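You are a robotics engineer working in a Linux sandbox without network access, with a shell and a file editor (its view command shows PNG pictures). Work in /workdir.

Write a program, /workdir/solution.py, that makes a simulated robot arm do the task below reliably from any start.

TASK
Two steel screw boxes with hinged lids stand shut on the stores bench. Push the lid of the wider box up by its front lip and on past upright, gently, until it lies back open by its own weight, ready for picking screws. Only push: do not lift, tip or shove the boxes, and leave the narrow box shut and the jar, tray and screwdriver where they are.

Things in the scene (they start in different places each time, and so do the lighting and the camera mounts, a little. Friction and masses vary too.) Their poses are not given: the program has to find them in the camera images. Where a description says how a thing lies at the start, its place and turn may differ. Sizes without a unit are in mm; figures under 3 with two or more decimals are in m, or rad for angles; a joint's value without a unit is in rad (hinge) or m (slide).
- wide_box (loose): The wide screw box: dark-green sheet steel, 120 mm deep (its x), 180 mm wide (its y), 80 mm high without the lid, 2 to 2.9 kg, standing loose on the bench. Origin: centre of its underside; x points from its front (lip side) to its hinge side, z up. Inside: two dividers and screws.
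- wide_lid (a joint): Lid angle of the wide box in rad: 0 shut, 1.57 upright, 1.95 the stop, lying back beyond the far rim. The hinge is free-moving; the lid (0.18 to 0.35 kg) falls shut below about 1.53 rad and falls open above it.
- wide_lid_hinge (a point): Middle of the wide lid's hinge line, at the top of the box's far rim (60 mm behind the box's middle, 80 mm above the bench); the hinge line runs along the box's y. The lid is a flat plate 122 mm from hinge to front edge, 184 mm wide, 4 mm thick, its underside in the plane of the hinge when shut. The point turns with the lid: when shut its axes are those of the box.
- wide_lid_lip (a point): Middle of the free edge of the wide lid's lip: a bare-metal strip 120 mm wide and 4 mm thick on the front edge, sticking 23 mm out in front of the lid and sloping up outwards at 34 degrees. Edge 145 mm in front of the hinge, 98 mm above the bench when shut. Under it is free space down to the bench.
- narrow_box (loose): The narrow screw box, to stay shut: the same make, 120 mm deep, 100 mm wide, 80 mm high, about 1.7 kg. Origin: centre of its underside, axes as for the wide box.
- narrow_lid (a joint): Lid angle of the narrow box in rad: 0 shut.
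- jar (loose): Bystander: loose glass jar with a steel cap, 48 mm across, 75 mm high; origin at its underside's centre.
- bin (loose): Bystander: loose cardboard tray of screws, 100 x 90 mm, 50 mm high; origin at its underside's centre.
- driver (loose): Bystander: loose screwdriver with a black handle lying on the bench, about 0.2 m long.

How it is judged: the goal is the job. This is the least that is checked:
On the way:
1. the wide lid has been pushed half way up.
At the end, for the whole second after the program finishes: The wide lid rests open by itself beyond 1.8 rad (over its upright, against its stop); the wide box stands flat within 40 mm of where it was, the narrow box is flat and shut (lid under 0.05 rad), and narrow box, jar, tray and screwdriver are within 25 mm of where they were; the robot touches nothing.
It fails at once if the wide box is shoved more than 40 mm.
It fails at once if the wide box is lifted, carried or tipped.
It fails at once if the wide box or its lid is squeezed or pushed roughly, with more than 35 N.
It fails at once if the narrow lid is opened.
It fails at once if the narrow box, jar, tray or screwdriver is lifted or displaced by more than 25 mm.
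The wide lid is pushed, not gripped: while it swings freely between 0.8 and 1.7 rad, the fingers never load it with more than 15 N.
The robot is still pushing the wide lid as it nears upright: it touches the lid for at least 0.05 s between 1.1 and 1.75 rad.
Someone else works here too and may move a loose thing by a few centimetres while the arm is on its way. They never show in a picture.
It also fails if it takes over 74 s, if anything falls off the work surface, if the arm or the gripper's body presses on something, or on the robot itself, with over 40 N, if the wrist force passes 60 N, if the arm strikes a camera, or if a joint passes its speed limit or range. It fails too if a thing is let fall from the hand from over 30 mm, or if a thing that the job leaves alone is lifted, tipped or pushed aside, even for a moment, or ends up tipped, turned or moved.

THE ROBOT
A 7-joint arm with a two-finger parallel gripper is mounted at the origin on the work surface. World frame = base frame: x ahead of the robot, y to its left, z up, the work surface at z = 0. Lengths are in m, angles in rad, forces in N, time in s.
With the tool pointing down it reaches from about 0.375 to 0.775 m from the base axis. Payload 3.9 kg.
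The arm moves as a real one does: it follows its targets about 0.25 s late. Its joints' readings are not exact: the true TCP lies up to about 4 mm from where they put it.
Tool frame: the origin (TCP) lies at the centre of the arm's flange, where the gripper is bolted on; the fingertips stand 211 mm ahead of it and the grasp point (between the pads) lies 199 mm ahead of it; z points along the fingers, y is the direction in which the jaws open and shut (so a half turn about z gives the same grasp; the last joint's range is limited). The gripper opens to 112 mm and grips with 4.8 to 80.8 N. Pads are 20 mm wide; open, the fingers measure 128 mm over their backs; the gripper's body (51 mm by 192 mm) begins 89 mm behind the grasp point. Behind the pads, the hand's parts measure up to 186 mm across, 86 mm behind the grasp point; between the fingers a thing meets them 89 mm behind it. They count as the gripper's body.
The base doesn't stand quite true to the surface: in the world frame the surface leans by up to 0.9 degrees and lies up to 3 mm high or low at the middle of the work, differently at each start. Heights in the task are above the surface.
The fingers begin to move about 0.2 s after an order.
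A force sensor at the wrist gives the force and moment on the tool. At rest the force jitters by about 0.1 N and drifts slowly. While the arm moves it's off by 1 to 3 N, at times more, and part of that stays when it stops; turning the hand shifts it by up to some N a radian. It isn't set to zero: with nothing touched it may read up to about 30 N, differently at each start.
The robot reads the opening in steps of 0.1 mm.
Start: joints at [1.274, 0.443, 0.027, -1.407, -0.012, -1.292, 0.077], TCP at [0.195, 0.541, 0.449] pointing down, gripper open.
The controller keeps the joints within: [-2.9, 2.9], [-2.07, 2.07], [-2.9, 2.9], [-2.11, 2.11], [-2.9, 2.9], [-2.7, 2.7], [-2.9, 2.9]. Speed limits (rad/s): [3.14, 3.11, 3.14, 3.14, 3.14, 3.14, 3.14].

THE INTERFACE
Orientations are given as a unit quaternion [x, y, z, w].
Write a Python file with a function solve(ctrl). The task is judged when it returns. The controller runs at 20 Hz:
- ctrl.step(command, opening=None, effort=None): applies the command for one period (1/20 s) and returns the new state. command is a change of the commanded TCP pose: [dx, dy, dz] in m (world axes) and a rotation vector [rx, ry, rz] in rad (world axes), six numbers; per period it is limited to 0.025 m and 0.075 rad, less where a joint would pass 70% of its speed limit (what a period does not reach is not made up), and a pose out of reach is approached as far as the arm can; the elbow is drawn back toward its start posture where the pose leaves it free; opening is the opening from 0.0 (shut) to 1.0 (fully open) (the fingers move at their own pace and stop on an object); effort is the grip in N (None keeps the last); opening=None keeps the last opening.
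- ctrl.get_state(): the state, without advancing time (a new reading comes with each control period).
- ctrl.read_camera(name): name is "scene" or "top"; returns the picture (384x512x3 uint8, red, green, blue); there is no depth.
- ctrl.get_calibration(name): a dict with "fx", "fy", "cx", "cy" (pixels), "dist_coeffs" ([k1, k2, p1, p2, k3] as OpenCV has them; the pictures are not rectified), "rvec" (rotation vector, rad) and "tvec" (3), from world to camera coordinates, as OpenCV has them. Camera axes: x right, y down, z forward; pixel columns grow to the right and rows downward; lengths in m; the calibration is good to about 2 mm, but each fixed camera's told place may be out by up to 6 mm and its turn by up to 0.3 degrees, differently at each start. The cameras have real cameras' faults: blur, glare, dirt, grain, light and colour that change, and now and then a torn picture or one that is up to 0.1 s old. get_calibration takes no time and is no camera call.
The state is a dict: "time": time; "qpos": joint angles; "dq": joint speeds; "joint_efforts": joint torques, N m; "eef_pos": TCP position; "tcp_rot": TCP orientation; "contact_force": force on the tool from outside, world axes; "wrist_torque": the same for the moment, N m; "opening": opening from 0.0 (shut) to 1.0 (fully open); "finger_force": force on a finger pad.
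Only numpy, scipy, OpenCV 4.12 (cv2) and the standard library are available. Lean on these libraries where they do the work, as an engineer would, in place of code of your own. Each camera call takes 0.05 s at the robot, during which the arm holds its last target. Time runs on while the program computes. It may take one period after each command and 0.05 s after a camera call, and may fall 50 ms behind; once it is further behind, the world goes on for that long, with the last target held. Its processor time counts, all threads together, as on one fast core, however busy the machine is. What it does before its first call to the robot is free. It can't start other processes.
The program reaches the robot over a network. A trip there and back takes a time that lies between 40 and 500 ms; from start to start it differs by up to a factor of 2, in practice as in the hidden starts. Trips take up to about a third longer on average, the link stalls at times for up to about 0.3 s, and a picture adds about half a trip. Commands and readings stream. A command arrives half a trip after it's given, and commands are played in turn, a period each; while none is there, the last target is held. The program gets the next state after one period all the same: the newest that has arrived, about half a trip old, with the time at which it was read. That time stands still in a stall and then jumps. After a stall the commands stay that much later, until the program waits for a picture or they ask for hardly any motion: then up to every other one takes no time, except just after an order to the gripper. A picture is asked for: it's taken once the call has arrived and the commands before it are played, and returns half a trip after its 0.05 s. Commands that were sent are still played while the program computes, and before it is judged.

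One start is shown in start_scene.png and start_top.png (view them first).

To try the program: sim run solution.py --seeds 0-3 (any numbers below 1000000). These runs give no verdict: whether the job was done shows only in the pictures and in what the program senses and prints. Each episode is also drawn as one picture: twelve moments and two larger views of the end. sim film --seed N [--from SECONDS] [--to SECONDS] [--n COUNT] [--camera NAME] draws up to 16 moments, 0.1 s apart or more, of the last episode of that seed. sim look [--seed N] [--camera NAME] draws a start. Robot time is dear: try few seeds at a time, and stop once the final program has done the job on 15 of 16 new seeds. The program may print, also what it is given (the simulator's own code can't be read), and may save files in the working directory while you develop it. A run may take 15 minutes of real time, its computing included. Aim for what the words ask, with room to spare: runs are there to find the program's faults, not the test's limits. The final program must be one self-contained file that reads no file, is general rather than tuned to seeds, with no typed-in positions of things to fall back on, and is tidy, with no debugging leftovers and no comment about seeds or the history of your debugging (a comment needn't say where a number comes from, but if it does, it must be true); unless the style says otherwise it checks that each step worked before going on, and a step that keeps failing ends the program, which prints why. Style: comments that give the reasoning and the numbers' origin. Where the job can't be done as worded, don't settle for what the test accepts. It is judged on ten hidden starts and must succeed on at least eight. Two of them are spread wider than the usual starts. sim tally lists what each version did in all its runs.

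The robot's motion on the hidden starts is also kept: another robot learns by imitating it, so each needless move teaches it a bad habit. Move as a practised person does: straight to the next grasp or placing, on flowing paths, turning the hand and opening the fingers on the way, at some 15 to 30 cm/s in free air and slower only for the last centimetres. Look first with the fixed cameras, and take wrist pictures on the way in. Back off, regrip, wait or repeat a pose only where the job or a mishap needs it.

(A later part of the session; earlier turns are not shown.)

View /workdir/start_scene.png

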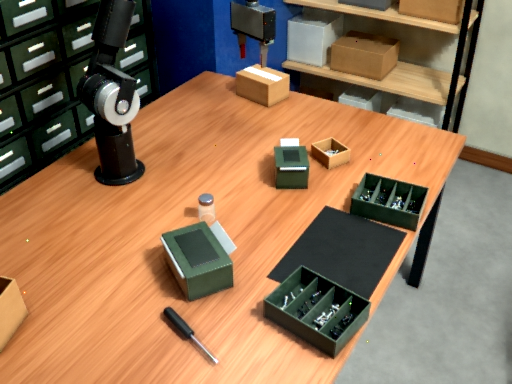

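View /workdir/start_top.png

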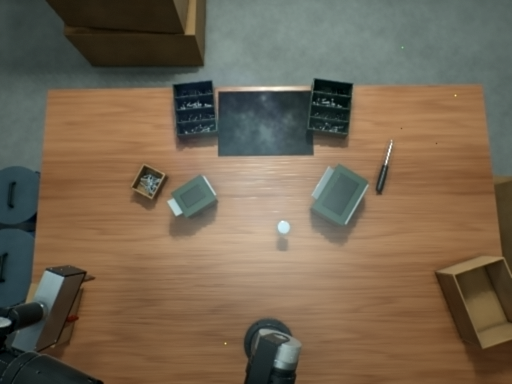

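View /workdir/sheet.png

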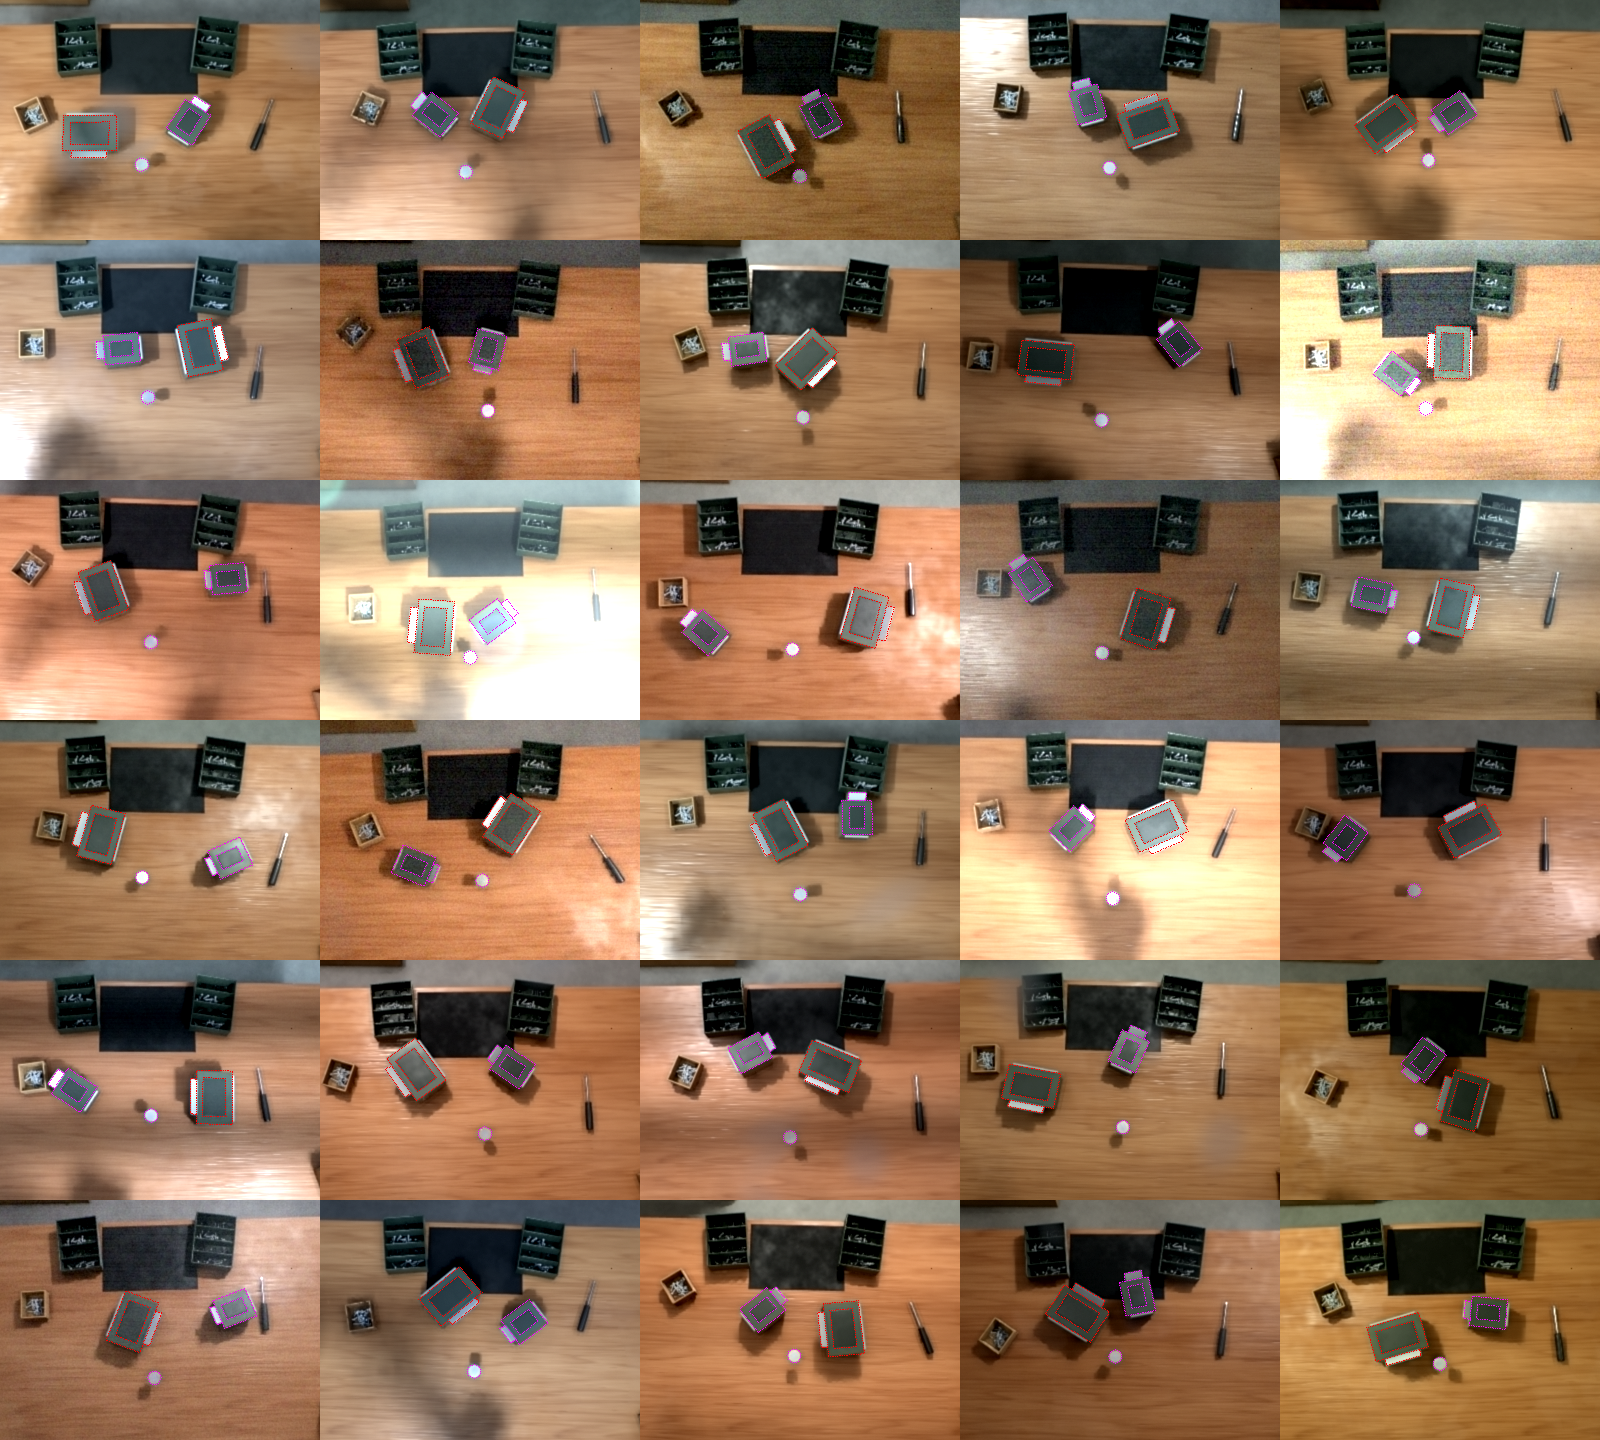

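```bash
cd /workdir; cat > wrap.txt <<'E'

import pickle as _pk
_solve=solve; _D={'views':[],'log':[],'push':[]}
_look=Camera.look
def _l(self):
    im=self.ctrl.read_camera(self.name); st=self.ctrl.get_state(); _D['views'].append((self.name,im,st)); return View(self,im,st)
Camera.look=_l
_st=Arm.step
def _s(self,tip,rot):
    s=_st(self,tip,rot); _D['log'].append((s,tip,rot)); return s
Arm.step=_s
_cp=choose_push
def choose_push(state,poses,cam):
    p=_cp(state,poses,cam); b=-p.rot[:,2]
    print('t %.1f'%state['time'],{k:v.round(3).tolist() for k,v in poses.items()},round(np.degrees(np.arctan2(b[1],-b[0]))),round(np.degrees(np.arccos(b[2]))),p.arc[0].round(3)); return p
_pl=push_lid
def push_lid(arm,push,box,off):
    s=arm.ctrl.get_state(); print('push t %.1f'%s['time'],box.round(4),'off',(off*1e3).round(1),'q',s['qpos'].round(2)); n=len(_D['log'])
    r=_pl(arm,push,box,off); _D['push'].append((n,len(_D['log']),box,off,len(_D['views'])-1)); return r
def solve(ctrl):
    _D['cal']={n:ctrl.get_calibration(n) for n in('top','scene')}
    for k in ('views','log','push'): _D[k].clear()
    try: _solve(ctrl)
    finally:
        k=int(abs(_D['cal']['top']['tvec'][0])*1e8)%100000; print('id',k); _pk.dump(_D,open(f'/workdir/data/r{k}.pkl','wb'))
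E
cat solution.py wrap.txt > dev.py; sim run dev.py --seeds 2,3,29
```

```text
seed 2: ran (12.47 s, 0.92 s of it while the program computed)
  peaks (forces smoothed over 0.04 s; joint_speed as a share of its limit): {'wrist_N': 7.61, 'joint_speed': 0.48}
  printed:
    t 0.9 {'wide box': [0.475, 0.084, 2.075], 'narrow box': [0.585, -0.106, 3.629], 'jar': [0.376, -0.034, -0.061]} 0 45 [-0.078 -0.025  0.065]
    push t 5.1 [0.4751 0.0838 2.0801] off [ 7.8 -0.5  0. ] q [-0.37  0.9   0.17 -1.1   0.43 -1.71 -2.36]
    The wide lid lies open.
    id 28319
seed 3: ran (12.72 s, 1.01 s of it while the program computed)
  peaks (forces smoothed over 0.04 s; joint_speed as a share of its limit): {'wrist_N': 2.97, 'joint_speed': 0.16}
  printed:
    t 1.0 {'wide box': [0.536, -0.105, 3.491], 'narrow box': [0.596, 0.105, 3.435], 'jar': [0.38, 0.025, 0.023]} -45 55 [-0.08   0.042  0.063]
    push t 5.5 [ 0.5353 -0.1057  3.492 ] off [ 2.4 -2.9  0. ] q [ 0.33  1.19 -0.14 -0.8  -0.59 -1.79 -0.84]
    The wide lid lies open.
    id 49839
seed 29: ran (11.73 s, 0.98 s of it while the program computed)
  peaks (forces smoothed over 0.04 s; joint_speed as a share of its limit): {'wrist_N': 2.98, 'joint_speed': 0.17}
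  printed:
    t 1.0 {'wide box': [0.506, 0.138, 0.269], 'narrow box': [0.582, -0.171, 4.587], 'jar': [0.413, -0.003, 0.059]} 85 55 [-0.079  0.052  0.059]
    push t 4.2 [0.5058 0.1377 0.2684] off [-0.1 -0.1  0. ] q [ 1.16  0.76 -0.13 -1.74 -0.62 -1.39 -0.54]
    The wide lid lies open.
    id 58230
seed 2 drawn, picture: /workdir/pics/film_6_2.png
seed 3 drawn, picture: /workdir/pics/film_6_3.png
seed 29 drawn, picture: /workdir/pics/film_6_29.png
3 run
```

View /workdir/pics/film_6_2.png

View /workdir/pics/film_6_29.png

```bash
cd /workdir; cat > tr.py <<'E'
import pickle,sys,numpy as np,solution as S
np.set_printoptions(suppress=True,precision=1,linewidth=170)
for k in sys.argv[1:]:
  d=pickle.load(open(f'data/r{k}.pkl','rb'));print(k)
  for a,b,box,off,_ in d['push']:
    R=S.yaw_matrix(box[2]);f0=d['log'][a][0]['contact_force']
    loc=lambda p:((p+off-[box[0],box[1],0])@R-S.HINGE)*1e3
    for s,tip,rot in d['log'][a:b:3]:
        t,r=S.tool_pose(s);n=loc(t+.01*r[:,0]*np.sign(r[2,0]))
        print('%.2f'%s['time'],n,'r %.1f a %.2f'%(np.hypot(n[0],n[2]),np.arctan2(n[2],-n[0])),(s['contact_force']-f0)@R,round(s['finger_force'],1))
E
python3 tr.py 28319 58230
```

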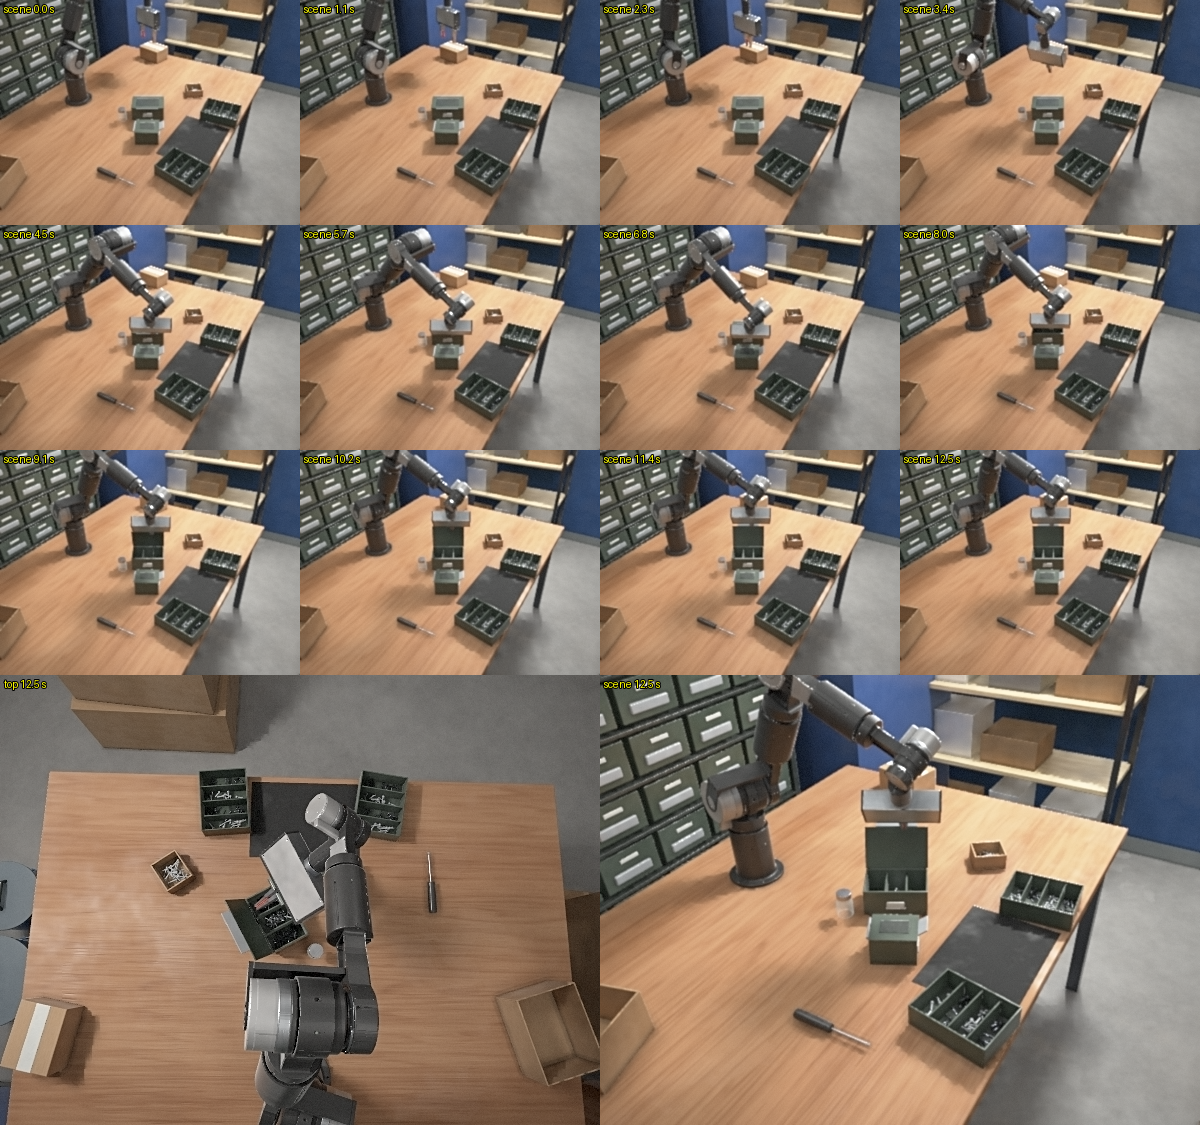

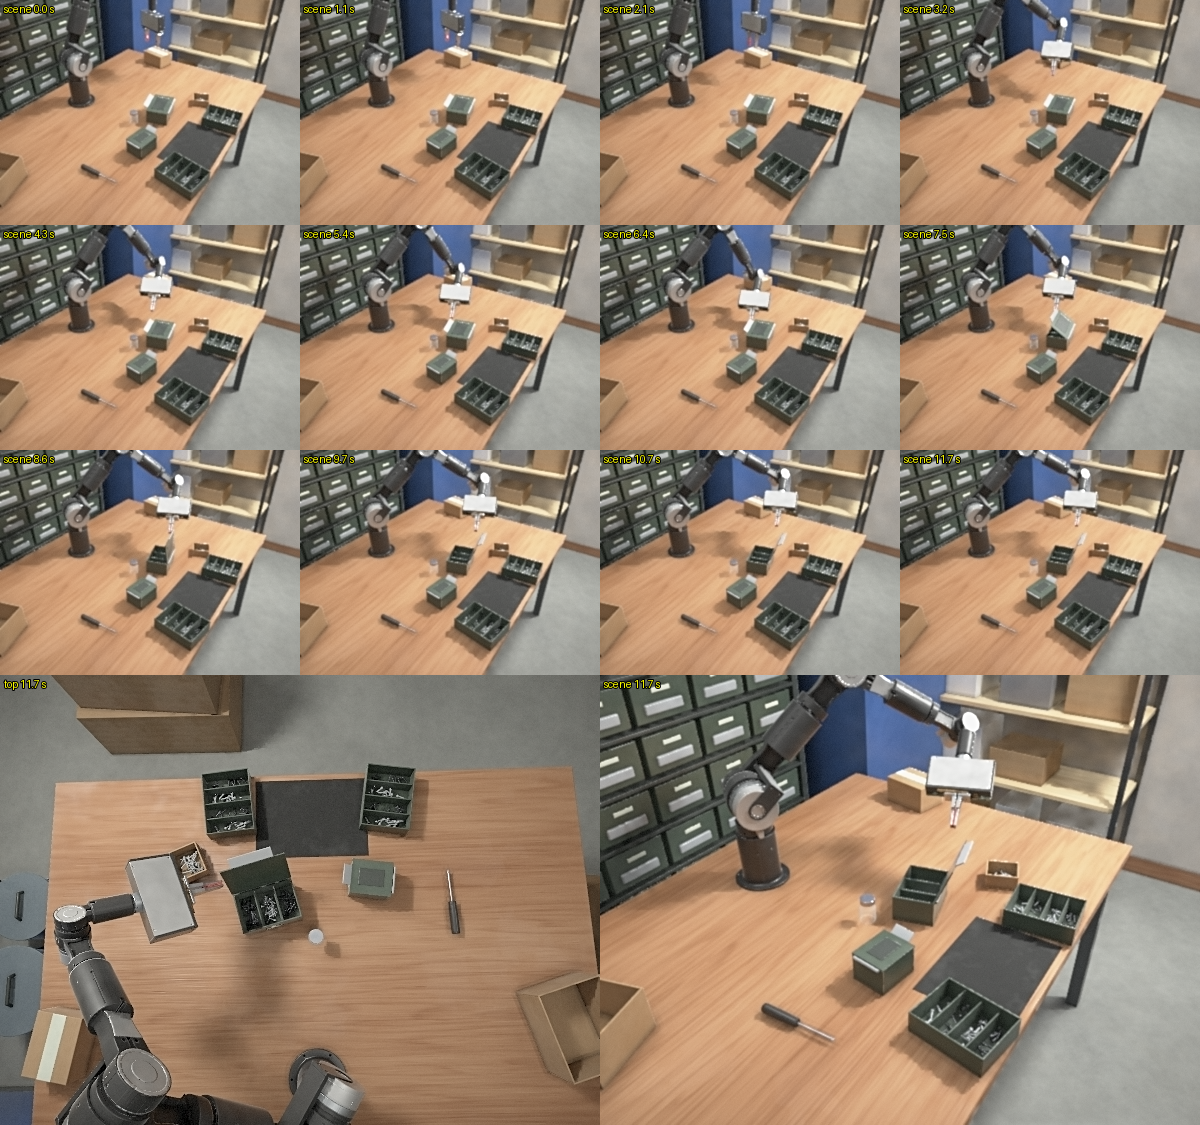

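```text
28319
5.15 [-184.7  -30.6   56.1] r 193.1 a 0.29 [0. 0. 0.] 0.0
5.32 [-184.8  -30.5   56. ] r 193.1 a 0.29 [ 0.1 -0.3  0. ] 0.0
5.47 [-184.8  -30.5   55.9] r 193.1 a 0.29 [ 0.1 -0.1  0.2] 0.0
5.62 [-184.8  -30.5   55.9] r 193.1 a 0.29 [ 0.1 -0.   0.3] 0.0
5.77 [-184.5  -30.3   55.6] r 192.7 a 0.29 [-0.7 -0.1  1.8] 0.0
5.88 [-180.5  -29.1   48.8] r 187.0 a 0.26 [-1.6  0.   0.5] 0.0
6.07 [-169.7  -25.4   34. ] r 173.1 a 0.20 [0.8 0.8 0.4] 0.0
6.22 [-163.3  -24.5   26.3] r 165.5 a 0.16 [-0.2 -0.1  0.1] 0.0
6.33 [-158.7  -24.1   20.5] r 160.0 a 0.13 [ 0.3 -0.3 -0.2] 0.0
6.52 [-150.7  -24.4   12.1] r 151.2 a 0.08 [-0.5  0.1  0. ] 0.0
6.67 [-144.5  -24.9    6.5] r 144.6 a 0.04 [-0.1  0.6 -0.5] 0.0
6.78 [-140.4  -25.1    2.5] r 140.4 a 0.02 [-0.1 -0.6 -0.3] 0.0
6.97 [-134.5  -25.1   -3.3] r 134.6 a -0.02 [ 0.  -0.1  0.1] 0.0
7.12 [-131.2  -25.1   -3.8] r 131.3 a -0.03 [-0.  -0.5  0. ] 0.0
7.25 [-130.1  -26.4   -0.2] r 130.1 a -0.00 [-0.6  1.8 -1.1] 0.7
7.42 [-129.5  -26.9    6.4] r 129.6 a 0.05 [-0.7  0.5 -1.4] 0.6
7.54 [-129.   -26.6   12.8] r 129.7 a 0.10 [ 0.1 -0.5 -1.4] 0.5
7.72 [-128.2  -25.4   23.8] r 130.4 a 0.18 [-0.3 -0.4 -2.3] 0.5
7.87 [-125.8  -24.4   36.2] r 130.9 a 0.28 [-0.3  0.4 -1.7] 0.7
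8.01 [-120.9  -24.3   50.4] r 131.0 a 0.39 [ 0.  -0.5 -0.5] 0.6
8.13 [-115.9  -23.9   62.4] r 131.6 a 0.49 [-0.6 -0.5 -0.8] 0.6
8.32 [-104.6  -24.    78.8] r 130.9 a 0.65 [-6.2  0.7  2.9] 2.3
8.44 [-94.8 -24.2  89. ] r 130.0 a 0.75 [-7.2  0.6  3.6] 2.4
8.62 [-78.8 -23.9 102. ] r 128.8 a 0.91 [-5.3 -0.9  3.2] 2.2
8.76 [-64.5 -23.5 110.3] r 127.8 a 1.04 [-4.1 -0.6  4.5] 2.1
8.92 [-48.6 -24.  116.6] r 126.4 a 1.18 [-1.8  1.2  3. ] 1.4
9.07 [-35.2 -24.6 120.6] r 125.6 a 1.29 [-1.5  1.1  1.9] 0.8
9.22 [-24.5 -25.  123. ] r 125.5 a 1.37 [-0.7  0.3 -0.2] 0.4
9.36 [-16.4 -25.2 124.4] r 125.5 a 1.44 [-0.1 -0.   1.1] 0.2
9.51 [ -9.  -25.3 125.3] r 125.6 a 1.50 [-0.7  0.9 -0.3] 0.1
9.62 [ -3.8 -25.4 125.6] r 125.7 a 1.54 [-0.2  0.3 -0.2] 0.1
9.77 [  3.2 -25.5 125.8] r 125.9 a 1.60 [-0.4  0.1 -0.3] 0.0
9.96 [ 12.2 -25.6 125.6] r 126.2 a 1.67 [-0.4  0.3  0.2] 0.0
10.10 [ 16.5 -25.6 125.4] r 126.5 a 1.70 [ 0.1 -0.2 -0.2] 0.0
58230
4.28 [-142.6   96.    56.8] r 153.5 a 0.38 [0. 0. 0.] 0.0
4.42 [-142.6   95.9   56.8] r 153.5 a 0.38 [ 0.   0.2 -0.2] 0.0
4.56 [-142.6   95.8   56.8] r 153.5 a 0.38 [-0.   0.1 -0.1] 0.0
4.68 [-142.6   95.8   56.7] r 153.5 a 0.38 [-0.1  0.1 -0.2] 0.0
4.88 [-142.1   95.6   54.9] r 152.3 a 0.37 [-0.2  0.4  0.1] 0.0
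5.03 [-141.9   94.    47.9] r 149.8 a 0.33 [0.6 0.8 0. ] 0.0
5.15 [-142.4   90.8   37.1] r 147.1 a 0.25 [0.5 0.6 0.2] 0.0
5.33 [-143.1   84.    21.9] r 144.8 a 0.15 [-1.9  0.9 -1.8] 0.0
5.47 [-141.7   77.1   14.2] r 142.4 a 0.10 [-0.5  0.9 -0.6] 0.0
5.62 [-140.6   69.1    6.8] r 140.8 a 0.05 [ 0.3  0.2 -1. ] 0.0
5.78 [-139.9   62.9    1.3] r 139.9 a 0.01 [ 0.3 -0.3  0.5] 0.0
5.92 [-139.3   57.4   -3.4] r 139.3 a -0.02 [ 0.3  0.5 -0.2] 0.0
6.07 [-138.8   52.3   -7.4] r 139.0 a -0.05 [0.  0.9 0.1] 0.0
6.23 [-138.9   47.4   -9. ] r 139.2 a -0.06 [-0.4  0.3 -0.3] 0.0
6.38 [-138.9   44.9   -7.4] r 139.1 a -0.05 [ 0.2  0.2 -0.7] 0.0
6.51 [-137.7   44.3   -2.4] r 137.7 a -0.02 [-3.3  2.  -1.9] 1.6
6.67 [-138.    44.3    7.1] r 138.1 a 0.05 [ 0.2  1.6 -2. ] 0.6
6.81 [-138.8   43.9   15.6] r 139.6 a 0.11 [-0.1  1.  -2.4] 0.6
6.96 [-136.1   44.9   27.6] r 138.9 a 0.20 [-0.2  0.3 -1.1] 0.5
7.13 [-130.3   47.    44.4] r 137.6 a 0.33 [-1.4 -0.1 -1.7] 0.5
7.28 [-123.5   48.9   58.5] r 136.7 a 0.44 [-0.8  0.2 -1.5] 0.5
7.43 [-115.    48.4   71.3] r 135.3 a 0.56 [-0.6  2.5 -1.1] 0.7
7.58 [-104.7   47.5   83.3] r 133.8 a 0.67 [-0.5  2.1 -0.4] 0.9
7.72 [-92.   46.6  94.7] r 132.0 a 0.80 [-3.5  0.6 -0.9] 0.7
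7.88 [-78.1  46.3 105.6] r 131.3 a 0.93 [-0.7  0.5 -1. ] 0.4
8.01 [-65.1  46.4 114.1] r 131.4 a 1.05 [ 0.2  0.3 -0.2] 0.5
8.15 [-52.3  46.  119. ] r 130.0 a 1.16 [-1.1 -0.9  1.1] 0.6
8.32 [-38.5  45.4 122.2] r 128.1 a 1.27 [-1.4 -0.1  0.2] 0.3
8.47 [-29.3  45.2 124. ] r 127.4 a 1.34 [-0.3  0.3 -0.2] 0.2
8.60 [-22.2  45.1 125. ] r 127.0 a 1.40 [-0.3  1.  -1.1] 0.2
8.78 [-13.5  45.  125.9] r 126.6 a 1.46 [-0.2 -0.7  0. ] 0.1
8.88 [ -9.4  45.4 125.8] r 126.2 a 1.50 [-0.3 -0.5  0.1] 0.1
8.88 [ -9.4  45.4 125.8] r 126.2 a 1.50 [-0.3 -0.5  0.1] 0.1
9.22 [  5.3  46.1 124.6] r 124.7 a 1.61 [ 0.6  0.4 -0.4] 0.0
```

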